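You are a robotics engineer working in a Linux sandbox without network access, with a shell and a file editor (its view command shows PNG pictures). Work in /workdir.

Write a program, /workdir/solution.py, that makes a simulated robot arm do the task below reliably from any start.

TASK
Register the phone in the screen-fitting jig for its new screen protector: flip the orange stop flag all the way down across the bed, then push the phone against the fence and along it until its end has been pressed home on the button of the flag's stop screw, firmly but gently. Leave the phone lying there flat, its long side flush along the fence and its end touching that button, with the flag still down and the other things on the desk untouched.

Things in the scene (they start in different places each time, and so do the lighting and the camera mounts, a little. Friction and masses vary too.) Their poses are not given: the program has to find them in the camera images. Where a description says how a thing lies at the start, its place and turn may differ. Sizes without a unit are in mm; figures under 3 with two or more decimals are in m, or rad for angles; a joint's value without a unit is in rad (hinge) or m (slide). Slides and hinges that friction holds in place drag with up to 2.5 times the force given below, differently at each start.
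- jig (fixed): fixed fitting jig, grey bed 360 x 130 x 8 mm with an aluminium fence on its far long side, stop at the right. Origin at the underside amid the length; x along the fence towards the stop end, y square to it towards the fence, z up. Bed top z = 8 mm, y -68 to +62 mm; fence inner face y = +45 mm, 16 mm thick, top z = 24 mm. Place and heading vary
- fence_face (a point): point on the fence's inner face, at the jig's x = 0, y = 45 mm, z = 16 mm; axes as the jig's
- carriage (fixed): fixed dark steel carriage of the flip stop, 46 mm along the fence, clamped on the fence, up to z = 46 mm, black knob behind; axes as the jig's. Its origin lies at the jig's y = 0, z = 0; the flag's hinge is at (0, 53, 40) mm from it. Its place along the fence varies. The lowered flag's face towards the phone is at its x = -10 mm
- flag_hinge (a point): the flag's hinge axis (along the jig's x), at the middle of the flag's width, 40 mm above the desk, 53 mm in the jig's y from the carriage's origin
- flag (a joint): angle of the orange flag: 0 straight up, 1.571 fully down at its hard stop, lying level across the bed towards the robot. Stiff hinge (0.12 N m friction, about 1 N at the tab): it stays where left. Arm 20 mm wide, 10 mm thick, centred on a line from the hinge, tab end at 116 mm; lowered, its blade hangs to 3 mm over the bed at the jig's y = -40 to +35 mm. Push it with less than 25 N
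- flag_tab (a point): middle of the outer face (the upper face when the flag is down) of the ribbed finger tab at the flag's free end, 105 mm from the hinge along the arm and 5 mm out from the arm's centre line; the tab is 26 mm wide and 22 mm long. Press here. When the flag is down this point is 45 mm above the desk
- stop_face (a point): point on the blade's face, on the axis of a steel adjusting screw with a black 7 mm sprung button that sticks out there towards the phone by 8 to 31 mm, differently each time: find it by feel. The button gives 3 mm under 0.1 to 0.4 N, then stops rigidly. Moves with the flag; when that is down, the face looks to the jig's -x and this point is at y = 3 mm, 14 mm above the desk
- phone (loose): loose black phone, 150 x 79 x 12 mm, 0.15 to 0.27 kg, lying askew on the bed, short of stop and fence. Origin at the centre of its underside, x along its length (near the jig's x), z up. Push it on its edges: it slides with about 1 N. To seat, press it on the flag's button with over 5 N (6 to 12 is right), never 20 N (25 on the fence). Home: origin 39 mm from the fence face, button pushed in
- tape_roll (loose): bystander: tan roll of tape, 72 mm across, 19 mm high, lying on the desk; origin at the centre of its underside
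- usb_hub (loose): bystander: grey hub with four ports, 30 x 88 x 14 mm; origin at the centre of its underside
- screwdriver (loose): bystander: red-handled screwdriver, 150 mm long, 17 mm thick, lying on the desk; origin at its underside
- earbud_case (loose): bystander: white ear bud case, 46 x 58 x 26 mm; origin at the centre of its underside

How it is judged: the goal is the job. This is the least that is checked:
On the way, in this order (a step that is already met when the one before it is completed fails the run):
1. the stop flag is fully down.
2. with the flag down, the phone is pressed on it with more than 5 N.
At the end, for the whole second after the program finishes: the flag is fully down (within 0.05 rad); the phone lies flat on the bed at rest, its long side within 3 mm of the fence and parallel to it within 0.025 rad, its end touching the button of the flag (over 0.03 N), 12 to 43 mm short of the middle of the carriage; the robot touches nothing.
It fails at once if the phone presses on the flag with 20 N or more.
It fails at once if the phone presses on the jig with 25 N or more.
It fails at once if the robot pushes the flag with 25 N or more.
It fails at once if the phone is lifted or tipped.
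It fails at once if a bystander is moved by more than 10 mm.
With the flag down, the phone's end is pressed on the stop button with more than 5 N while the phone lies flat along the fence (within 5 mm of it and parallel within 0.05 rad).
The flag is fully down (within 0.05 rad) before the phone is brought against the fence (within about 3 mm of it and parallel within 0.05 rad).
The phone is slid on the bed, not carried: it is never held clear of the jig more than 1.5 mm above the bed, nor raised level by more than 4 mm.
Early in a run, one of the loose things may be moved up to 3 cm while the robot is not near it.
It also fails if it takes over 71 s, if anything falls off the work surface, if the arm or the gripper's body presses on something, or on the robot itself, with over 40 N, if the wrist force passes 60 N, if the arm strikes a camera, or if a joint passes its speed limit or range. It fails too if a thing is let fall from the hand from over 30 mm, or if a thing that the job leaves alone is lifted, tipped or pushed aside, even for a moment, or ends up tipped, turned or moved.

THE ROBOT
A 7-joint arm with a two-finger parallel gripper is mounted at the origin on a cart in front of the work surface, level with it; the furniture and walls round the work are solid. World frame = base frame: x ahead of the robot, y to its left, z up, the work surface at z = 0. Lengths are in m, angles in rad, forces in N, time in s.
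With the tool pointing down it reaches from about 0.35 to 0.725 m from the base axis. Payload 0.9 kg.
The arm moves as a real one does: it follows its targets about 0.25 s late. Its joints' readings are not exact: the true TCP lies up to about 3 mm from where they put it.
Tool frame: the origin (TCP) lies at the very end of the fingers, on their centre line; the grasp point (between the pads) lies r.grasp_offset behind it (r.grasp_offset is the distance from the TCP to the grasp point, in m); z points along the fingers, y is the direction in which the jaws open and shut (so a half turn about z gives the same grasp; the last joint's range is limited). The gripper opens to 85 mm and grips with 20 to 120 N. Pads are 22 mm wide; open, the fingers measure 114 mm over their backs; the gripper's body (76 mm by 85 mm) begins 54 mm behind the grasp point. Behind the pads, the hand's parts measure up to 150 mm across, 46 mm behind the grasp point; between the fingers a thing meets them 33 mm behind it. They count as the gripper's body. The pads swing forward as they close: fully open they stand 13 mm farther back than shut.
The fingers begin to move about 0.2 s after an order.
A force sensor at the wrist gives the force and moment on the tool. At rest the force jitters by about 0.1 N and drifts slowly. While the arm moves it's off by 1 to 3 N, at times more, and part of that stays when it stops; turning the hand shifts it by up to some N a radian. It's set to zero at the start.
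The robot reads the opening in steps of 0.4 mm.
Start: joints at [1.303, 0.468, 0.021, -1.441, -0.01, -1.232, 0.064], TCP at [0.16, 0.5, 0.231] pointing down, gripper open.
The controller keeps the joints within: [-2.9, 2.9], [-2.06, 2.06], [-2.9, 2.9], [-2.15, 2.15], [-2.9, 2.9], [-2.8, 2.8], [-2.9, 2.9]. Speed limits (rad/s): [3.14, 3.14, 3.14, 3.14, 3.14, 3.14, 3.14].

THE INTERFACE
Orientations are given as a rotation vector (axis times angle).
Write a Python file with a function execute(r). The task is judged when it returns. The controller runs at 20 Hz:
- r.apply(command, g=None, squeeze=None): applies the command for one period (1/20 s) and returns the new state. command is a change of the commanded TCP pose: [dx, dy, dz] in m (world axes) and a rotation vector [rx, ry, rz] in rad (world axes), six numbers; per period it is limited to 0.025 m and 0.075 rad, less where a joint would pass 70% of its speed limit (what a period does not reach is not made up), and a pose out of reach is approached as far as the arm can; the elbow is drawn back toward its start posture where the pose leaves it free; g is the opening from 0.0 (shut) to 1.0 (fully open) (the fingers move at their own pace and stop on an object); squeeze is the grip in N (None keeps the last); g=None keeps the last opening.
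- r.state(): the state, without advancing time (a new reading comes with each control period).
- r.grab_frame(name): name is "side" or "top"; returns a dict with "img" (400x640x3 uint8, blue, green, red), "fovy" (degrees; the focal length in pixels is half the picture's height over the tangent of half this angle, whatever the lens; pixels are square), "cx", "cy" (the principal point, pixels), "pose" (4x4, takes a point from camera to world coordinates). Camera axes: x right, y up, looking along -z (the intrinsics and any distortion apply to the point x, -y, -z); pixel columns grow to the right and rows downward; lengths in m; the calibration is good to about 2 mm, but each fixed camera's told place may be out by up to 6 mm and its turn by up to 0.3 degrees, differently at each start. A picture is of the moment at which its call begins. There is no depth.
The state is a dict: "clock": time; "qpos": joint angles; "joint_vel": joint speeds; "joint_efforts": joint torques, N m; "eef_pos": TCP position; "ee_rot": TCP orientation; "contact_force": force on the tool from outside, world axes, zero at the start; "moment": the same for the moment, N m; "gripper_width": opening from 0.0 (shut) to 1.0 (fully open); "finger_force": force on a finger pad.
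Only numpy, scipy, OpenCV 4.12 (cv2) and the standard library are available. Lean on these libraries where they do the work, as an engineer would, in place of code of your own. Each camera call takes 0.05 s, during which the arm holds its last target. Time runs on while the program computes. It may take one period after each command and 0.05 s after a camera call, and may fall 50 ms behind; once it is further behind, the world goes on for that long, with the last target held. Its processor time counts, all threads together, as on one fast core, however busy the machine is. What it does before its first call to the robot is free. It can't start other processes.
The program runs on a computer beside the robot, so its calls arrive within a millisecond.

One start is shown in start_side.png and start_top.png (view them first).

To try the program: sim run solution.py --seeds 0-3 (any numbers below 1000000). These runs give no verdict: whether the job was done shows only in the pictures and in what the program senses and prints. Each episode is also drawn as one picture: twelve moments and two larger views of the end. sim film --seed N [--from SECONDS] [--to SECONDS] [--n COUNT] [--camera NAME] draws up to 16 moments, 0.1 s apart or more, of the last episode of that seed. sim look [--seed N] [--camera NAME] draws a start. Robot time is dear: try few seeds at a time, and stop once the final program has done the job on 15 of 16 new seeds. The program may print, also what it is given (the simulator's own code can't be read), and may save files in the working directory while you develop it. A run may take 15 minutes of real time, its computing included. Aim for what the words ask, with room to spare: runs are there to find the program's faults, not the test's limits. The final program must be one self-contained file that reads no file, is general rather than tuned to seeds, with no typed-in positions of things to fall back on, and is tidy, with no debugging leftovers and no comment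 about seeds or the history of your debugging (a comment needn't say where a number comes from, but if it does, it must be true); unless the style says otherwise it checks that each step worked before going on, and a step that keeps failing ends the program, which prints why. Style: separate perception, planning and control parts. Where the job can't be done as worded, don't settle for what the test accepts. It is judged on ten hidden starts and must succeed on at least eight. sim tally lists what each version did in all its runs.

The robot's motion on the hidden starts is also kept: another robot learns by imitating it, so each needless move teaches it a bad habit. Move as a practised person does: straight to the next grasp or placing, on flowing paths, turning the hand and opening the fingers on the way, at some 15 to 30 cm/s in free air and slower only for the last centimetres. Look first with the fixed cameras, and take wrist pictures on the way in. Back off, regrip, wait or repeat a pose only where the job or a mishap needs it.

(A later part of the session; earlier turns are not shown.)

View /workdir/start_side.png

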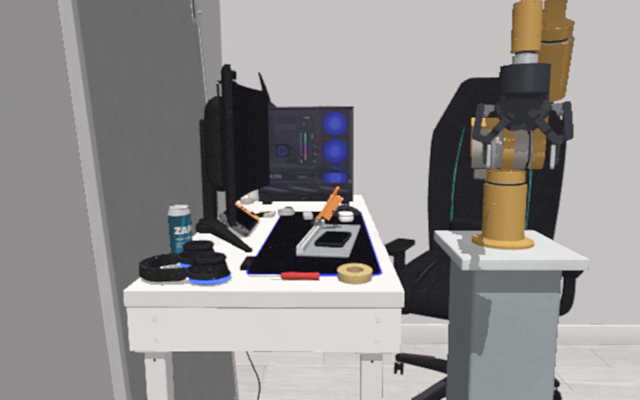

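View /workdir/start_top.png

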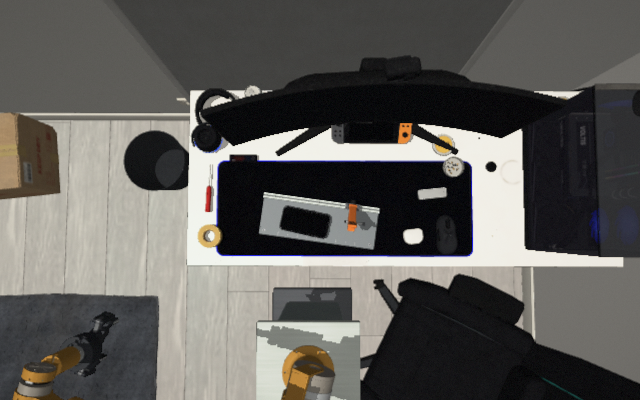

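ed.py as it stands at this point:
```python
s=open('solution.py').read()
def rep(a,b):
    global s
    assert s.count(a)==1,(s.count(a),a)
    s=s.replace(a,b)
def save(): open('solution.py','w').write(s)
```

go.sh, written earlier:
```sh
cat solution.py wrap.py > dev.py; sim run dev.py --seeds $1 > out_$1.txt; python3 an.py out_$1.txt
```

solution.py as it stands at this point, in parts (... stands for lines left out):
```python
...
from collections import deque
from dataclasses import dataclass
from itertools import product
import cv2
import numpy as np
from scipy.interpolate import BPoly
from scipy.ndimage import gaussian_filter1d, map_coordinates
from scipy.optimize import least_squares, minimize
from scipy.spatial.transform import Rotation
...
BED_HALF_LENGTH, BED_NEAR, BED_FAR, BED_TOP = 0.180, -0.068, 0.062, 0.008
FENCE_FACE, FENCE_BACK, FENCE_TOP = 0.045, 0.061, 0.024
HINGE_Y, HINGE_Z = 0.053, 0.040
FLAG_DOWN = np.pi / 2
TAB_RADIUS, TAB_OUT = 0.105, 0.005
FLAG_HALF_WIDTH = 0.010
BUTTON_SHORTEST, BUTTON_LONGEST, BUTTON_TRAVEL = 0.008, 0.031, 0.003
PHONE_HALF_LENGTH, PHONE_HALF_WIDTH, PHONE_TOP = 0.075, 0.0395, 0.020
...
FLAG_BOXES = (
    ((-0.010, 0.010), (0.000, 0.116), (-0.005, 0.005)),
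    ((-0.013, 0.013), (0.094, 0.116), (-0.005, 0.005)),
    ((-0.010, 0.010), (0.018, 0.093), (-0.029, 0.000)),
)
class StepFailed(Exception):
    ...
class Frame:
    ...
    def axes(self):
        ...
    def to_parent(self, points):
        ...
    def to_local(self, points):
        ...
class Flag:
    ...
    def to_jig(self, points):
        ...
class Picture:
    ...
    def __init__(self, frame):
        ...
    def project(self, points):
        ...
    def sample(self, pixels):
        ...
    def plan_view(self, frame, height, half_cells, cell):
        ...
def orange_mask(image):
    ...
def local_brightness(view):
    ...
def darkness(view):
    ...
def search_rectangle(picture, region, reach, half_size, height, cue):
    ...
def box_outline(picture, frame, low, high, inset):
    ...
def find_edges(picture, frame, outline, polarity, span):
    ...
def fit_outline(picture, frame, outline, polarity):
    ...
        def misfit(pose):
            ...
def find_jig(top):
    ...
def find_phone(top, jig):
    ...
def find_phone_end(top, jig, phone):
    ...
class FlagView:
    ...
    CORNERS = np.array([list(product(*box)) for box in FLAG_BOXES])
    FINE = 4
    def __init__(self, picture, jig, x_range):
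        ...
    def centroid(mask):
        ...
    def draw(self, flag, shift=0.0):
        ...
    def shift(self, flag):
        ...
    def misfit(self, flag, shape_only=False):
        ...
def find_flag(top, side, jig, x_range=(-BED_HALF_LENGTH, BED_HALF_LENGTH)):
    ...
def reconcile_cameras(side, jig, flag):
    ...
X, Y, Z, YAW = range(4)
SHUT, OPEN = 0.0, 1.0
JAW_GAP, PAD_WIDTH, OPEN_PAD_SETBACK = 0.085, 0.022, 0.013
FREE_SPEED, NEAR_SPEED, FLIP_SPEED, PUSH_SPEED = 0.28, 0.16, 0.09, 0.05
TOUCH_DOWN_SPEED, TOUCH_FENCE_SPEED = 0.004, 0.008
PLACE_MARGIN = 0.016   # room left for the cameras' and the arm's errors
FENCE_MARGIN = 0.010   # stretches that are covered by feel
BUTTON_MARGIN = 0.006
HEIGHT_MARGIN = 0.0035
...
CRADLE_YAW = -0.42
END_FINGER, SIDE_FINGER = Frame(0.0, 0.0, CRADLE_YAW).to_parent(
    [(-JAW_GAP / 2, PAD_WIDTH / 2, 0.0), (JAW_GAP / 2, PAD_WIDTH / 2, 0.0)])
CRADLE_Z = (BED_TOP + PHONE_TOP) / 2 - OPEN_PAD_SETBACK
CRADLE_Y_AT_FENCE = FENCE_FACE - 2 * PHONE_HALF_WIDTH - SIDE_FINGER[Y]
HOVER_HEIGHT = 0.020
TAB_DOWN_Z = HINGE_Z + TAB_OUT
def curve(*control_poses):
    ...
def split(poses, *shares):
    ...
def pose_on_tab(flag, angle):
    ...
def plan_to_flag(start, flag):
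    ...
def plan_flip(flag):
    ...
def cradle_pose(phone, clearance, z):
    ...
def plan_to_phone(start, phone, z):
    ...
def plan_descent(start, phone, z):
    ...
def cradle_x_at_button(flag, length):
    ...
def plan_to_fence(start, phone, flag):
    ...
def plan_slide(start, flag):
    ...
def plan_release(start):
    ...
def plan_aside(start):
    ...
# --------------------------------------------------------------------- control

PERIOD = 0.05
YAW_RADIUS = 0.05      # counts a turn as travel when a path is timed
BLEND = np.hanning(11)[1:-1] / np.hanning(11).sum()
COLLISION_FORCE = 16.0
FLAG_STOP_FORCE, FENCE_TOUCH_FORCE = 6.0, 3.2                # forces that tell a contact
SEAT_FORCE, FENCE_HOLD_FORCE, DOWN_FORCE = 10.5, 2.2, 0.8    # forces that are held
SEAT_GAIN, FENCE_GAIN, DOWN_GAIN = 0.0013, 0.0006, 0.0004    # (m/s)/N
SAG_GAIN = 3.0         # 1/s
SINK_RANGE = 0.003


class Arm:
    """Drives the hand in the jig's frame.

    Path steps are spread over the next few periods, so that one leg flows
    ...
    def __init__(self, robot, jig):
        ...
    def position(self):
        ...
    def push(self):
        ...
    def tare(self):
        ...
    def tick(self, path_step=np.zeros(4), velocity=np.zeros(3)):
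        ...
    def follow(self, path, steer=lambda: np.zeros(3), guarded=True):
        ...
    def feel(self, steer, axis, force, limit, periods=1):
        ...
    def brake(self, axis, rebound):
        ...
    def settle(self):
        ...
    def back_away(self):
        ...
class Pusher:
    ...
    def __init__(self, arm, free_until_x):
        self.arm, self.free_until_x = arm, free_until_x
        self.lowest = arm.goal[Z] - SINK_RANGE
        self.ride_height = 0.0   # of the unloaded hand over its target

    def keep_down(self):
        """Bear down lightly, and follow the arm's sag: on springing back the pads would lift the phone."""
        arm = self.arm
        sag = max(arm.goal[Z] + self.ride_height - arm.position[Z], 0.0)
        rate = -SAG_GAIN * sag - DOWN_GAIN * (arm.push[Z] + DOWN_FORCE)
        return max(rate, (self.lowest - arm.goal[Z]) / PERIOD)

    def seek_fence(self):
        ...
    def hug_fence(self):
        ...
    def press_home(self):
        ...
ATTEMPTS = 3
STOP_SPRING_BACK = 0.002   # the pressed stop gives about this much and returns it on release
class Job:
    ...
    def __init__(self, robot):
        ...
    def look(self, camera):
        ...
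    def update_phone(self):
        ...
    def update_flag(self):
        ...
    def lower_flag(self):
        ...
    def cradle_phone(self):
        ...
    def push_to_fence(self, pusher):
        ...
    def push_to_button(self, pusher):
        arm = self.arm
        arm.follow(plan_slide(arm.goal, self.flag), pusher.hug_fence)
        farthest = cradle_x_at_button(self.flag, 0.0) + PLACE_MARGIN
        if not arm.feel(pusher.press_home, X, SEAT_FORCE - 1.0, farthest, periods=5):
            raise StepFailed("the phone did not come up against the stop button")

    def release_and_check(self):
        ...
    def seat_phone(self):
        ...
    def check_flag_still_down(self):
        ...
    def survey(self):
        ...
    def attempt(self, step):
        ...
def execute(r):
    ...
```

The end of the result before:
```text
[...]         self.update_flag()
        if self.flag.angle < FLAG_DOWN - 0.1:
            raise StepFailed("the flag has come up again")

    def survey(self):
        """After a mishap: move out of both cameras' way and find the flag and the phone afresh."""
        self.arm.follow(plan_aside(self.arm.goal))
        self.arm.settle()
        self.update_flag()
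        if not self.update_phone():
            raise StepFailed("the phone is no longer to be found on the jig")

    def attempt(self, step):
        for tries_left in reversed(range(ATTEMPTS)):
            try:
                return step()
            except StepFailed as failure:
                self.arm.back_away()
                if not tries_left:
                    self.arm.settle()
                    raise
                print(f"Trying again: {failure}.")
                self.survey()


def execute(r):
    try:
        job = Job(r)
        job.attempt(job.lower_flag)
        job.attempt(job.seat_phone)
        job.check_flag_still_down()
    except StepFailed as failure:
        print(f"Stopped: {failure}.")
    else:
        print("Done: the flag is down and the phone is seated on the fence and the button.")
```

```bash
cd /workdir; md5sum solution.py; sh go.sh 100-105
```

View /workdir/pics/end0.png

```text
b5b17e2637f167a3417a930bdb6c7efc  solution.py
seed 100: ran (17.48 s, 0.08 s of it while the program computed)
  peaks : {'wrist_N': 13.07, 'joint_speed': 0.27}
    Done: the flag is down and the phone is seated on the fence and the button.
    data/r_181716696.pkl jig 0.554 0.006 -0.20 flag 0.144 1.56
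    dz -0.6 flagF 11.1 dy -0.1 slideFmax [ 3.6  6.5 -1.7] seatF [10.2  2.5 -1.2] max [10.4  3.6  0.6] dy -0.9 relmax [10.6  2.5  1.3] resid [ 0.6  0.3 -0. ] zrise 0.3 zmin -0.5
    phones -49.9 -19.1 -0.045 | -49.9 -19.1 -0.044 | -49.6 -19.5 -0.047 | 43.5 4.6 0.002 | 41.5 4.6 0.001
    slip 2.5 short 27.4 dx -2.8 endflag 1.563
seed 101: ran (18.53 s, 0.08 s of it while the program computed)
  peaks : {'wrist_N': 14.2, 'joint_speed': 0.29}
    Done: the flag is down and the phone is seated on the fence and the button.
    data/r_185173320.pkl jig 0.532 -0.030 0.04 flag 0.111 1.62
    dz -0.6 flagF 14.7 dy 2.6 slideFmax [ 3.   6.3 -3.2] seatF [10.1  2.7 -1.3] max [10.3  3.9  1.2] dy 1.8 relmax [10.4  2.9 -0.8] resid [ 0.2  0.1 -0.5] zrise 0.7 zmin -0.5
    phones -41.2 -18.3 0.043 | -40.5 -17.6 0.028 | -41.8 -19.1 0.048 | None | 17.6 5.6 0.009 EXC TypeError("unsupported operand type(s) for -: 'NoneType' and 'NoneType'")
seed 102: ran (17.78 s, 0.08 s of it while the program computed)
  peaks : {'wrist_N': 12.64, 'joint_speed': 0.3}
    Done: the flag is down and the phone is seated on the fence and the button.
    data/r_185397030.pkl jig 0.469 -0.068 -0.09 flag 0.131 1.62
    dz -0.4 flagF 9.9 dy -0.1 slideFmax [4.  6.8 1. ] seatF [10.   3.  -1.6] max [10.3  3.3  1.1] dy -0.9 relmax [10.6  2.9  0.3] resid [-0.5  0.7  0.2] zrise 0.7 zmin -0.4
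    phones -39.2 -18.2 -0.032 | -39.3 -18.2 -0.032 | -39.1 -18.7 -0.021 | 29.8 4.4 -0.005 | 28.4 4.6 -0.008
    slip 0.9 short 27.4 dx 9.3 endflag 1.583
seed 103: ran (18.88 s, 0.08 s of it while the program computed)
  peaks : {'wrist_N': 12.23, 'joint_speed': 0.25}
    Done: the flag is down and the phone is seated on the fence and the button.
    data/r_182178192.pkl jig 0.533 -0.113 0.16 flag 0.138 1.61
    dz -0.6 flagF 12.0 dy 0.7 slideFmax [2.4 5.2 1.3] seatF [10.   2.9 -3.7] max [10.3  3.3  0.7] dy -0.2 relmax [10.8  5.5 -2.7] resid [-0.3  0.1 -0.1] zrise 1.4 zmin -0.2
    phones -49.7 -14.9 0.044 | -49.6 -15.1 0.041 | -51.0 -16.0 0.055 | None | 26.9 5.2 0.008
    slip 2.2 short 36.5 dx 17.9 endflag 1.605
seed 104: ran (18.22 s, 0.07 s of it while the program computed)
  peaks : {'wrist_N': 11.75, 'joint_speed': 0.28}
    Done: the flag is down and the phone is seated on the fence and the button.
    data/r_177657003.pkl jig 0.550 0.031 -0.16 flag 0.113 1.54
    dz -0.5 flagF 10.9 dy 8.8 slideFmax [ 4.2  6.8 -2.5] seatF [ 9.8  2.5 -5.5] max [ 9.8  4.7 -5.2] dy 8.5 relmax [10.1  2.6 -0.4] resid [0.1 0.1 0.1] zrise 0.1 zmin 0.0
    phones -51.7 -10.3 -0.006 | -50.7 -10.9 -0.005 | None | 6.1 4.6 0.006 | 6.1 4.9 -0.001
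    slip 1.6 short 32.2 dx 5.1 endflag 1.571
seed 105: ran (19.27 s, 0.07 s of it while the program computed)
  peaks : {'wrist_N': 10.46, 'joint_speed': 0.31}
    Done: the flag is down and the phone is seated on the fence and the button.
    data/r_185186391.pkl jig 0.469 0.033 -0.00 flag 0.115 1.57
    dz -0.4 flagF 8.5 dy 1.4 slideFmax [2.9 6.4 1.4] seatF [10.   2.7 -1.1] max [10.1  3.2  1.2] dy 1.0 relmax [10.8  2.9  1.1] resid [ 0.4  0.  -0.5] zrise 1.0 zmin 0.1
    phones -52.6 -17.1 0.051 | -51.9 -17.1 0.051 | -52.8 -17.7 0.058 | 20.2 4.2 -0.002 | 20.0 5.1 0.010
    slip 1.6 short 20.2 dx 15.0 endflag 1.567
6 run
```

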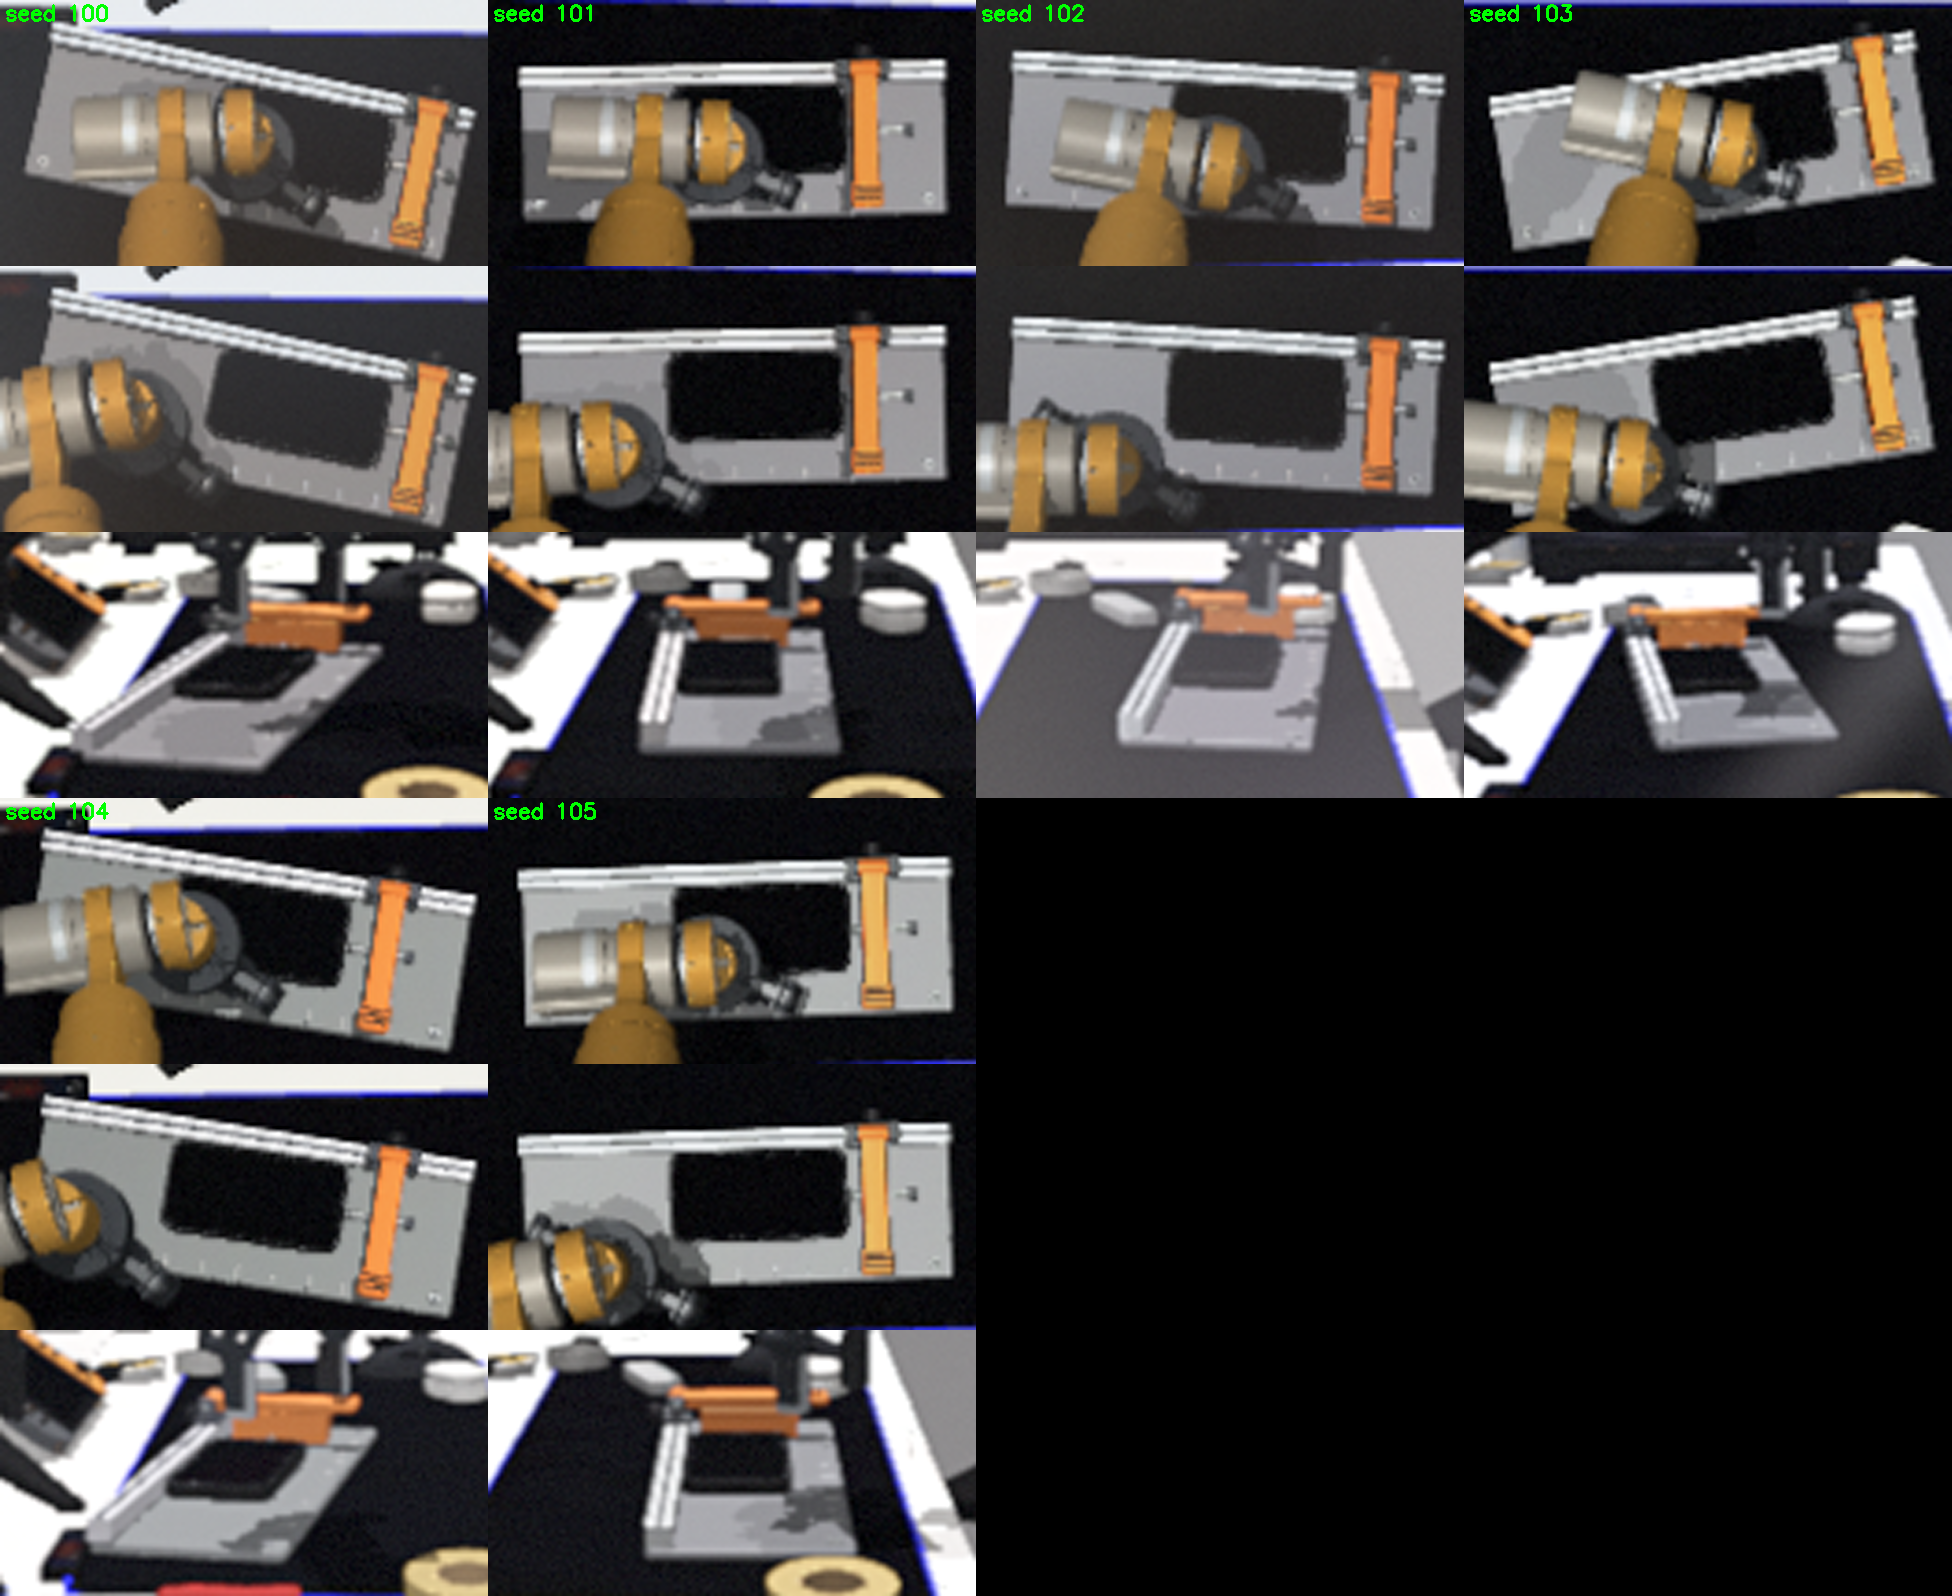

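```bash
cd /workdir; python3 an.py d data/r_177657003.pkl 8 16.2 4; echo;  python3 an.py d data/r_182178192.pkl 3.6 17 5
```

```text
8.12 o_fence.follow [-103.   -55.     3.1] [ 7.1  9.  -2.7] [ 0.4  1.4 -0.5] 1.00
8.32 _to_fence.feel [-97.1 -47.4   1.2] [ 6.3  9.7 -0.8] [ 0.1  1.2 -0. ] 1.00
8.53 _to_fence.feel [-92.4 -39.5   1.1] [ 3.9  5.6 -0.6] [-0.4  0.5 -0.1] 1.00
8.72 _to_fence.feel [-89.8 -35.2   1. ] [ 2.9  2.9 -0.5] [ 0.7  0.9 -0. ] 1.00
8.93 _to_fence.feel [-87.9 -32.9   1.1] [ 2.6  2.1 -0.6] [0.6 0.3 0.2] 1.00
9.12 _to_fence.feel [-86.1 -31.2   1. ] [ 2.4  2.  -0.6] [ 0.1  0.8 -0.4] 1.00
9.32 _to_fence.feel [-84.4 -29.4   1. ] [ 2.3  1.9 -0.6] [ 0.7  0.6 -0.6] 1.00
9.53 _to_fence.feel [-82.8 -27.8   1.1] [ 2.2  1.9 -0.6] [ 0.3  0.8 -0.2] 1.00
9.72 _to_fence.feel [-81.2 -26.1   1.1] [ 2.2  1.8 -0.6] [ 0.1  0.6 -0.1] 1.00
9.93 _to_fence.feel [-79.6 -24.5   1.1] [ 2.2  1.8 -0.6] [-0.3  0.7  0.1] 1.00
10.12 _to_fence.feel [-78.  -22.9   1.1] [ 2.3  1.8 -0.6] [-0.   1.  -0.2] 1.00
10.32 _to_fence.feel [-76.4 -21.3   1.1] [ 2.2  1.8 -0.6] [ 0.5  0.9 -0.1] 1.00
10.53 _to_fence.feel [-74.8 -20.    1. ] [ 2.3  2.  -0.5] [ 0.6  1.  -0.1] 1.00
10.72 _to_fence.feel [-73.3 -18.8   0.9] [ 2.4  2.4 -0.4] [ 0.8  2.4 -0.5] 1.00
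10.93 to_fence.brake [-72.2 -17.8   0.8] [ 2.5 -0.4 -0.3] [ 2.1  5.4 -1.9] 1.00
11.12 _button.follow [-72.  -17.7   0.6] [ 4.1 -1.  -0.1] [ 3.1  6.3 -4.4] 1.00
11.32 _button.follow [-70.2 -17.8   0.1] [10.4 -1.3  0.4] [ 3.4  5.  -6.8] 1.00
11.53 to_button.feel [-62.7 -17.9   0.1] [12.9 -1.5  0.3] [ 3.7  4.3 -5.9] 1.00
11.72 to_button.feel [-54.1 -18.    0.1] [ 7.9 -1.6  0.3] [ 2.8  3.7 -5.8] 1.00
11.93 to_button.feel [-49.2 -18.    0.1] [ 4.9 -1.8  0.2] [ 3.3  3.2 -5.7] 1.00
12.12 to_button.feel [-46.6 -18.1   0.1] [ 4.2 -1.9  0.2] [ 2.8  2.9 -5.4] 1.00
12.32 to_button.feel [-44.4 -18.1   0.1] [ 4.1 -1.9  0.2] [ 2.6  2.4 -5.3] 1.00
12.53 to_button.feel [-42.4 -18.1   0. ] [ 4.1 -2.   0.2] [ 2.7  2.4 -5.6] 1.00
12.72 to_button.feel [-40.4 -18.1   0. ] [ 4.1 -2.   0.2] [ 3.3  2.6 -5.6] 1.00
12.93 to_button.feel [-38.4 -18.2   0. ] [ 4.  -2.   0.2] [ 2.9  2.5 -5.9] 1.00
13.12 to_button.feel [-36.4 -18.2   0. ] [ 4.  -2.   0.2] [ 2.9  2.3 -5.5] 1.00
13.32 to_button.feel [-34.5 -18.2   0. ] [ 4.  -2.   0.2] [ 2.8  2.2 -5.4] 1.00
13.53 to_button.feel [-32.6 -18.2   0. ] [ 4.2 -2.   0.2] [ 2.8  2.7 -5.5] 1.00
13.72 to_button.feel [-31.4 -18.2   0. ] [ 4.7 -2.1  0.2] [ 4.7  2.8 -5.8] 1.00
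13.93 to_button.feel [-30.7 -18.2   0.1] [ 5.3 -2.2  0.1] [ 6.9  2.5 -5.3] 1.00
14.12 to_button.feel [-30.2 -18.2   0.1] [ 5.6 -2.2  0.1] [ 8.1  2.4 -5.6] 1.00
14.32 to_button.feel [-29.9 -18.2   0.1] [ 5.8 -2.2  0.2] [ 9.   2.7 -5.2] 1.00
14.53 to_button.feel [-29.6 -18.2   0.1] [ 5.9 -2.2  0.1] [ 9.3  2.4 -5.2] 1.00
14.72 to_button.feel [-29.5 -18.2   0.1] [ 5.9 -2.3  0.1] [ 9.7  2.6 -5.4] 1.00
14.97 d_check.follow [-29.4 -18.2   0.1] [ 5.7 -2.4  0.1] [10.   2.3 -4.9] 1.00
15.18 d_check.follow [-29.4 -18.2   0. ] [ 4.1 -3.3  0.2] [10.1  2.3 -5. ] 1.00
15.38 d_check.follow [-30.  -18.8   0. ] [ 1.3 -4.   0.2] [ 8.5  2.6 -2.9] 1.00
15.57 d_check.follow [-31.6 -20.    0.4] [-5.1 -3.2 -0.2] [ 4.6  0.4 -0.4] 1.00
15.78 d_check.follow [-34.9 -21.9   1. ] [-15.1  -2.2   2. ] [-1.4  0.8  0.9] 1.00
15.97 d_check.follow [-47.9 -24.6   3.4] [-22.1  -5.4  16.2] [-0.5  1.2 -0. ] 1.00
16.18 d_check.follow [-66.4 -30.2  16.9] [-20.3  -8.7  27.2] [-1.1  0.   1.4] 1.00

3.73 er_flag.follow [123.2  30.7 165.9] [ 14.8  -2.5 -27.7] [-1.4  1.   1.1] 0.00
3.98 er_flag.follow [135.4  25.2 141.5] [  2.6 -17.6 -14. ] [-1.4  1.   0. ] 0.00
4.23 er_flag.follow [136.9   7.6 126.4] [  1.1 -18.4 -11.7] [ 0.1  0.1 -3.9] -0.00
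4.48 er_flag.follow [137.  -10.1 113. ] [  1.  -15.8 -14.8] [-0.  -0.4 -2.3] -0.00
4.73 er_flag.follow [137.1 -24.6  96.8] [  0.9 -12.8 -17.9] [ 0.3 -2.  -0.8] -0.00
4.98 er_flag.follow [138.3 -35.8  80.6] [ -0.3  -8.2 -19.9] [-0.5 -1.5 -2.1] -0.00
5.23 ower_flag.feel [138.4 -42.7  63.4] [ -0.5  -3.3 -12. ] [-0.5 -1.5 -1.2] -0.00
5.48 ower_flag.feel [138.3 -45.5  53. ] [-0.3 -1.  -5.7] [-2.  -1.2 -2. ] 0.00
5.73 ower_flag.feel [138.1 -46.3  48.7] [-0.1 -0.3 -2.5] [-1.6 -1.2 -1.9] 0.00
5.98 ower_flag.feel [138.  -46.5  47. ] [ 0.  -0.  -1.7] [-2.4 -0.4 -2.1] 0.00
6.23 ower_flag.feel [137.9 -46.6  45.8] [ 0.   0.1 -1.5] [-2.9 -0.  -2.3] 0.00
6.48 ower_flag.feel [137.7 -46.7  44.6] [ 0.2  0.2 -1.3] [-2.4  0.2 -2.3] 0.00
6.78 e_phone.follow [137.9 -46.7  44.2] [-0.4  0.2  3.8] [-0.5  3.2 -9.7] -0.00
7.03 e_phone.follow [134.9 -48.3  46.8] [-14.3   0.5  12.2] [-1.9  1.1  0.4] 0.00
7.28 e_phone.follow [114.1 -48.5  59.4] [-37.1  -2.4   9.2] [-2.  -0.2 -0.2] 0.07
7.53 e_phone.follow [ 69.  -51.   68.6] [-57.9  -4.6   5.2] [-1.6  1.8 -1.6] 0.51
7.78 e_phone.follow [  5.9 -54.7  73.1] [-62.1  -5.7  -2.4] [-2.1  0.  -1.9] 0.93
8.03 e_phone.follow [-57.5 -59.1  68.1] [-41.3  -4.4 -18.3] [-0.1  2.4 -2.3] 1.00
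8.33 e_phone.follow [-96.8 -61.8  47.7] [ -9.3  -2.8 -28.9] [-1.5  3.  -0.5] 1.00
8.58 o_fence.follow [-103.8  -64.5   20.7] [ -1.8   0.7 -17.8] [-0.8  1.5 -0.3] 1.00
8.83 o_fence.follow [-106.   -63.7    5.3] [ 6.5  7.7 -4.9] [-0.2  1.7  1. ] 1.00
9.08 o_fence.follow [-99.6 -54.7   1.6] [ 5.8  8.8 -1.2] [ 0.2 -0.7 -1.1] 1.00
9.33 _to_fence.feel [-94.1 -44.9   1. ] [ 4.5  9.4 -0.7] [ 0.4  0.8 -0.8] 1.00
9.58 _to_fence.feel [-90.3 -36.3   0.9] [ 2.7  3.6 -0.6] [ 0.2  1.2 -0.6] 1.00
9.83 _to_fence.feel [-87.9 -32.8   1. ] [ 2.4  2.1 -0.6] [ 0.1  1.3 -1.1] 1.00
10.08 _to_fence.feel [-85.9 -30.5   1. ] [ 2.3  1.8 -0.6] [ 0.3  0.5 -0.5] 1.00
10.33 _to_fence.feel [-83.8 -28.5   1. ] [ 2.2  1.7 -0.6] [ 0.1  0.7 -0.6] 1.00
10.58 _to_fence.feel [-81.8 -26.5   1. ] [ 2.2  1.7 -0.6] [ 0.7  0.9 -0.1] 1.00
10.83 to_fence.brake [-80.1 -25.9   0.7] [ 2.1 -0.4 -0.3] [ 1.6  4.9 -2.5] 1.00
11.08 _button.follow [-78.4 -26.    0.5] [ 3.7 -0.8 -0.1] [ 2.1  4.8 -3.9] 1.00
11.33 _button.follow [-73.3 -26.2   0.2] [ 9.9 -0.9  0. ] [ 1.9  3.6 -2.6] 1.00
11.58 _button.follow [-62.6 -27.1   0.3] [11.3  0.1 -0.4] [0.9 0.7 0.2] 1.00
11.83 _button.follow [-50.9 -26.4   1.5] [11.7 -0.3 -1.8] [0.7 1.8 1.3] 1.00
12.08 to_button.feel [-38.8 -26.5   0.7] [12.8 -0.2 -1.1] [ 0.7  1.9 -1.1] 1.00
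12.33 to_button.feel [-26.8 -26.6   0.3] [ 7.1 -0.1 -0.7] [ 0.8  2.4 -2.2] 1.00
12.58 to_button.feel [-20.6 -26.6   0.3] [ 3.8 -0.  -0.5] [ 1.2  2.2 -2.2] 1.00
12.83 to_button.feel [-17.2 -26.6   0.4] [ 3.4 -0.1 -0.5] [ 1.5  2.7 -1.7] 1.00
13.08 to_button.feel [-14.  -26.6   0.4] [ 3.2 -0.2 -0.5] [ 1.   2.5 -1.4] 1.00
13.33 to_button.feel [-11.1 -26.6   0.4] [ 3.2 -0.2 -0.5] [ 1.5  2.4 -1.5] 1.00
13.58 to_button.feel [ -8.6 -26.7   0.3] [ 3.5 -0.2 -0.4] [ 2.   3.  -0.5] 1.00
13.83 to_button.feel [ -5.5 -26.7   0.3] [ 3.1 -0.2 -0.6] [2.  2.1 0.3] 1.00
14.08 to_button.feel [ -2.6 -26.7   0.3] [ 2.9 -0.3 -0.7] [2.  2.4 0.6] 1.00
14.33 to_button.feel [  0.2 -26.8   0.2] [ 2.9 -0.3 -0.7] [ 2.4  2.4 -0.1] 1.00
14.58 to_button.feel [  2.2 -26.8   0.1] [ 3.4 -0.3 -0.6] [ 4.1  2.3 -1. ] 1.00
14.83 to_button.feel [  3.3 -26.8  -0.1] [ 4.  -0.3 -0.4] [ 7.2  2.9 -2.7] 1.00
15.08 to_button.feel [  3.9 -26.8  -0.1] [ 4.2 -0.4 -0.3] [ 9.   2.9 -3.2] 1.00
15.33 to_button.feel [  4.1 -26.9  -0.1] [ 4.3 -0.5 -0.3] [ 9.9  3.1 -3.5] 1.00
15.63 d_check.follow [  4.2 -26.9  -0.2] [ 4.1 -0.6 -0.2] [10.8  2.8 -5. ] 1.00
15.88 d_check.follow [  4.2 -26.9  -0.2] [ 2.  -1.9 -0.2] [10.6  3.  -4.2] 1.00
16.13 d_check.follow [  3.1 -27.8  -0.1] [-3.3 -2.2 -0.3] [ 7.9  4.4 -2.7] 1.00
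16.38 d_check.follow [ -0.6 -27.7  -0.9] [-13.2  -2.8   1.7] [-0.3  0.1 -1.4] 1.00
16.63 d_check.follow [-16.3 -30.7   3.5] [-21.7  -6.2  15.5] [ 0.8 -0.7  1. ] 1.00
16.88 d_check.settle [-39.  -37.1  23.6] [-19.2 -10.9  26.3] [-0.1  1.6  0.6] 1.00
```

```bash
cd /workdir; sh go.sh 106-112
```

View /workdir/pics/end0.png

```text
seed 106: ran (19.5 s)
  peaks : {'wrist_N': 13.66, 'joint_speed': 0.29}
    Done: the flag is down and the phone is seated on the fence and the button.
    data/r_177112056.pkl jig 0.502 0.020 -0.02 flag 0.144 1.58
    dz -0.5 flagF 10.5 dy 4.3 slideFmax [ 4.   6.1 -2.9] seatF [ 9.9  3.1 -8. ] max [10.2  3.6 -5.8] dy 3.8 relmax [10.6  3.1 -1.1] resid [-0.1 -0.3 -0.5] zrise 0.0 zmin -0.4
    phones -63.1 -19.6 -0.102 | -62.4 -18.9 -0.086 | -64.4 -20.9 -0.087 | 51.0 4.9 0.008 | 50.3 5.6 0.008
    slip 2.6 short 18.7 dx 1.9 endflag 1.584
seed 107: ran (18.61 s, 0.06 s of it while the program computed)
  peaks : {'wrist_N': 11.86, 'joint_speed': 0.29}
    Done: the flag is down and the phone is seated on the fence and the button.
    data/r_179934135.pkl jig 0.508 0.014 0.10 flag 0.119 1.57
    dz -0.5 flagF 12.6 dy 0.3 slideFmax [ 3.9  6.2 -2.1] seatF [10.3  2.1 -0.3] max [10.5  4.1  0.4] dy -0.4 relmax [10.9  4.4  1. ] resid [ 0.4  0.3 -1.1] zrise 0.6 zmin -0.6
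    phones -68.1 -11.2 -0.056 | -67.6 -11.3 -0.057 | -69.3 -11.6 -0.054 | 27.0 4.6 0.004 | 27.6 4.8 -0.000
    slip 1.5 short 16.6 dx 0.4 endflag 1.577
seed 108: ran (18.57 s, 0.07 s of it while the program computed)
  peaks : {'wrist_N': 14.26, 'joint_speed': 0.3}
    Done: the flag is down and the phone is seated on the fence and the button.
    data/r_180138652.pkl jig 0.493 -0.018 -0.07 flag 0.107 1.57
    dz -0.5 flagF 14.4 dy 2.3 slideFmax [ 3.7  7.6 -4. ] seatF [ 9.9  3.2 -8. ] max [10.1  3.6 -5.3] dy 1.5 relmax [10.4  3.1 -1.3] resid [ 0.1  0.4 -0.6] zrise 0.0 zmin -2.1
    phones -58.5 -12.8 0.017 | -58.1 -12.7 0.020 | -58.6 -13.7 0.017 | 15.9 4.7 0.004 | 15.1 5.5 -0.003
    slip 0.9 short 17.2 dx -0.1 endflag 1.569
seed 109: ran (18.18 s, 0.08 s of it while the program computed)
  peaks : {'wrist_N': 13.46, 'joint_speed': 0.29}
    Done: the flag is down and the phone is seated on the fence and the button.
    data/r_180850284.pkl jig 0.512 -0.011 -0.07 flag 0.125 1.59
    dz -0.6 flagF 12.8 dy 5.8 slideFmax [ 3.2  7.  -3. ] seatF [10.2  2.2 -2.5] max [10.5  3.9  0.2] dy 4.8 relmax [10.7  2.2  0.5] resid [ 0.6  0.3 -1.2] zrise 0.5 zmin -0.8
    phones -55.1 -8.1 0.012 | -55.2 -8.2 0.011 | -55.6 -9.0 0.007 | 31.3 4.6 0.007 | 30.6 5.7 -0.010
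    slip 3.0 short 19.8 dx -3.9 endflag 1.594
seed 110: ran (19.03 s, 0.08 s of it while the program computed)
  peaks : {'wrist_N': 13.34, 'joint_speed': 0.28}
    Done: the flag is down and the phone is seated on the fence and the button.
    data/r_181134918.pkl jig 0.510 -0.019 0.00 flag 0.107 1.59
    dz -0.5 flagF 13.7 dy 7.9 slideFmax [ 2.8  6.1 -2.7] seatF [ 9.8  3.  -8.5] max [10.2  3.8 -5.3] dy 7.4 relmax [10.2  3.  -3.4] resid [-0.6 -0.1 -0.1] zrise 0.0 zmin -1.7
    phones -70.4 -15.4 -0.060 | -69.8 -15.7 -0.056 | -70.4 -16.3 -0.044 | 4.8 4.9 -0.001 | 3.7 4.8 -0.014
    slip 2.7 short 28.8 dx 4.0 endflag 1.604
seed 111: ran (18.93 s, 0.08 s of it while the program computed)
  peaks : {'wrist_N': 13.03, 'joint_speed': 0.28}
    Done: the flag is down and the phone is seated on the fence and the button.
    data/r_181952234.pkl jig 0.489 -0.063 0.06 flag 0.134 1.62
    dz -0.5 flagF 13.9 dy 2.3 slideFmax [2.8 6.6 1.4] seatF [10.3  2.2 -5.1] max [10.5  4.2  1.1] dy 1.8 relmax [10.8  4.5 -0.7] resid [-0.2  0.2  0.2] zrise 1.2 zmin -0.3
    phones -65.4 -17.0 0.042 | -65.3 -16.9 0.045 | -66.0 -18.6 0.060 | 34.6 4.9 0.002 | 34.0 6.1 -0.014
    slip 2.3 short 25.0 dx 1.3 endflag 1.625
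seed 112: ran (17.58 s, 0.08 s of it while the program computed)
  peaks : {'wrist_N': 11.56, 'joint_speed': 0.3}
    Done: the flag is down and the phone is seated on the fence and the button.
    data/r_182507589.pkl jig 0.495 0.038 -0.21 flag 0.099 1.61
    dz -0.4 flagF 11.9 dy 7.5 slideFmax [2.3 6.6 1.4] seatF [10.1  3.1 -0.1] max [10.3  3.6  1.5] dy 7.0 relmax [10.6  3.2  1.2] resid [ 0.3 -0.1 -1.1] zrise 0.7 zmin 0.1
    phones -62.5 -10.7 0.056 | -62.2 -11.1 0.055 | -63.1 -11.5 0.077 | -7.5 4.9 0.006 | -6.9 5.7 -0.005
    slip -0.8 short 31.2 dx 9.9 endflag 1.581
7 run
```

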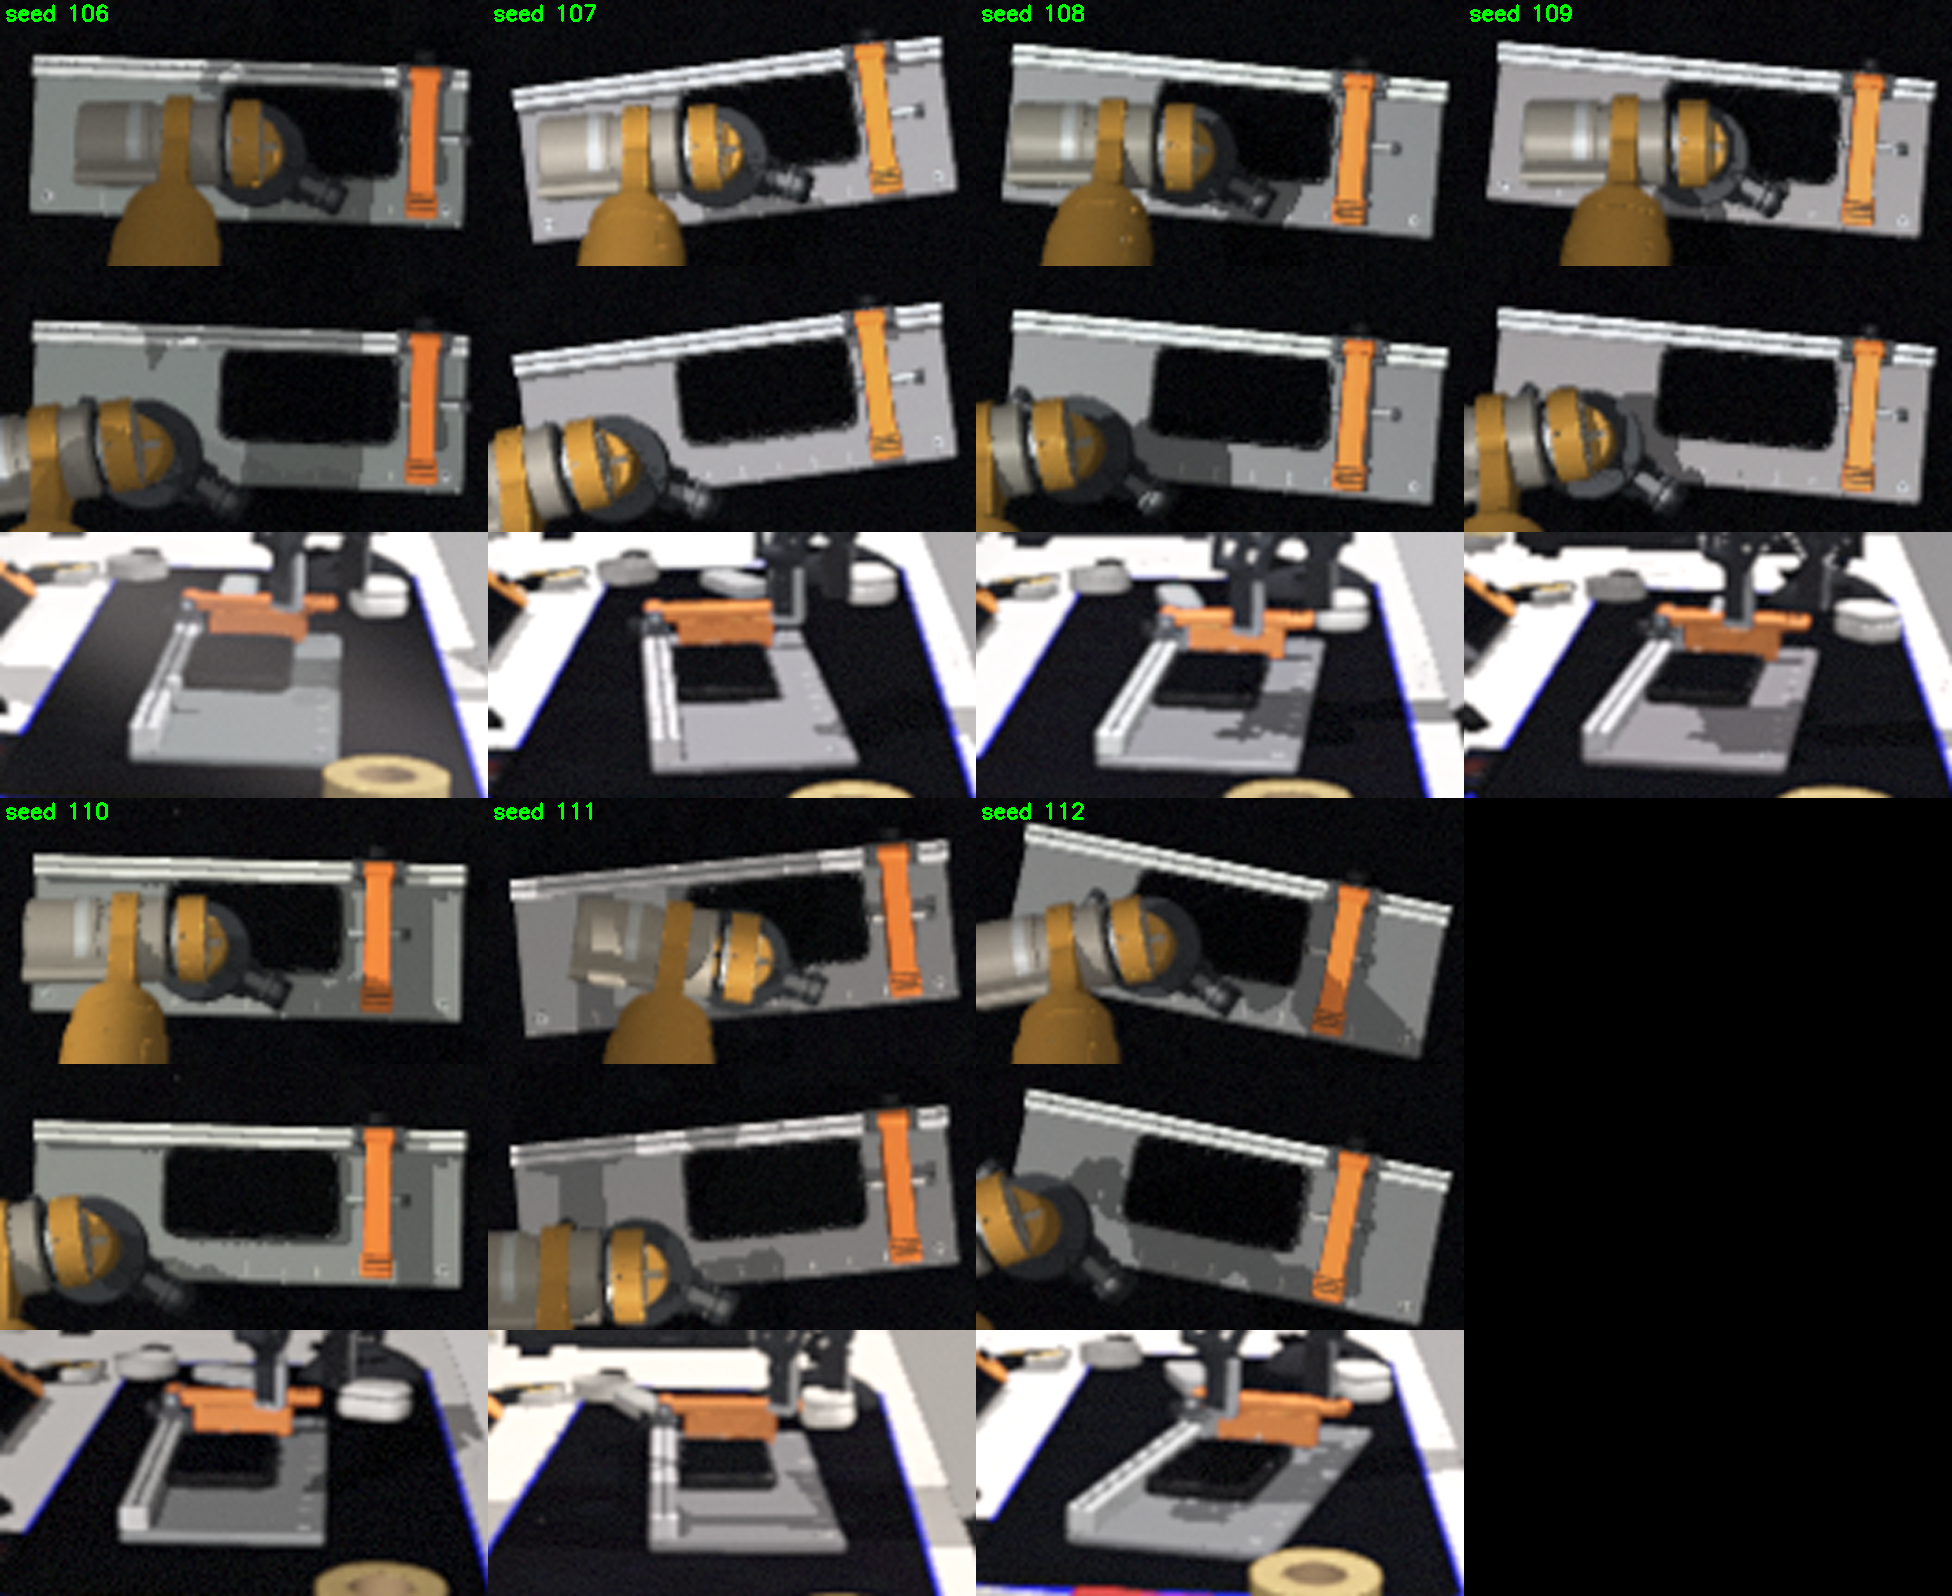

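```bash
cd /workdir; python3 - <<'E'
from ed import rep,save
rep("SAG_GAIN = 3.0         # 1/s\n","SAG_GAIN_FIRST, SAG_GAIN_LATER, SAG_TIME = 3.5, 0.8, 1.5     # 1/s, 1/s, s\n")
rep('''        """Bear down lightly, and follow the arm's sag: on springing back the pads would lift the phone."""
        arm = self.arm
''','''        """Vertical speed that keeps the pads bearing down lightly.

        The arm sags on meeting the fence, and the pads would lift the phone if
        it sprang back, so the target follows the sag at first. Later the force
        takes over, since bearing down adds friction that robs the button.
        """
        arm = self.arm
        self.time_at_fence += PERIOD
        sag_gain = np.interp(self.time_at_fence, (0.0, SAG_TIME), (SAG_GAIN_FIRST, SAG_GAIN_LATER))
''')
rep("-SAG_GAIN * sag","-sag_gain * sag")
rep("over its target\n","over its target\n        self.time_at_fence = 0.0\n")
rep("10.5, 2.2, 0.8 ","11.0, 2.2, 1.0 ")
rep("cradle_x_at_button(self.flag, 0.0) + PLACE_MARGIN","cradle_x_at_button(self.flag, 0.0) + PLACE_MARGIN + BUTTON_MARGIN")
save()
s=open('an.py').read()
s=s.replace(";px=p[0]",";px=p[0];XX=np.array([aj.to_local(l[3]['eef_pos'])[0] for l in g]);o+=' preF %s'%F[(XX>px-.008)&(XX<px-.005)].mean(0)")
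open('an.py','w').write(s)
E
sh go.sh 108,110,111
```

```text
seed 108: ran (18.22 s, 0.07 s of it while the program computed)
  peaks : {'wrist_N': 14.26, 'joint_speed': 0.3}
    Done: the flag is down and the phone is seated on the fence and the button.
    data/r_180138652.pkl jig 0.493 -0.018 -0.07 flag 0.107 1.57
    dz -0.5 flagF 14.4 dy 2.3 slideFmax [ 3.7  7.6 -4.1] seatF [10.6  2.9 -1.2] max [10.8  3.8  1.4] dy 1.6 preF [ 1.6  2.2 -1.9] relmax [11.5  3.   1.1] resid [ 0.1 -0.2 -0.3] zrise 1.2 zmin -0.3
    phones -58.5 -12.8 0.017 | -58.1 -12.7 0.020 | -58.6 -13.7 0.017 | 16.4 4.7 0.003 | 15.2 5.5 -0.004
    slip 1.0 short 17.2 dx 0.5 endflag 1.561
seed 110: ran (18.94 s, 0.14 s of it while the program computed)
  peaks : {'wrist_N': 12.24, 'joint_speed': 0.28}
    Done: the flag is down and the phone is seated on the fence and the button.
    data/r_181134918.pkl jig 0.510 -0.019 0.00 flag 0.108 1.58
    dz -0.5 flagF 13.5 dy 7.9 slideFmax [ 3.3  6.5 -2.9] seatF [10.3  2.2 -1.5] max [10.5  3.7  1. ] dy 7.3 preF [ 0.7  0.6 -0.1] relmax [11.5  2.6 -0.1] resid [-0.5  0.4 -0. ] zrise 1.2 zmin -0.1
    phones -70.4 -15.4 -0.060 | -69.8 -15.6 -0.057 | -70.4 -16.4 -0.041 | 5.2 4.9 -0.001 | 3.9 4.9 -0.015
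    slip 3.3 short 28.6 dx 4.3 endflag 1.581
seed 111: ran (18.78 s, 0.08 s of it while the program computed)
  peaks : {'wrist_N': 13.03, 'joint_speed': 0.28}
    Done: the flag is down and the phone is seated on the fence and the button.
    data/r_181952234.pkl jig 0.489 -0.063 0.06 flag 0.134 1.62
    dz -0.5 flagF 13.9 dy 2.3 slideFmax [2.8 6.6 1.4] seatF [10.6  2.  -4.5] max [10.9  4.2  1.1] dy 1.7 preF [ 1.9  2.7 -3.2] relmax [11.4  3.8  0.5] resid [ 0.3  0.2 -0.6] zrise 1.2 zmin -0.3
    phones -65.4 -17.0 0.042 | -65.3 -16.9 0.045 | -66.0 -18.6 0.060 | 34.5 4.9 0.003 | 33.9 6.1 -0.015
    slip 2.3 short 25.1 dx 1.5 endflag 1.619
3 run
```

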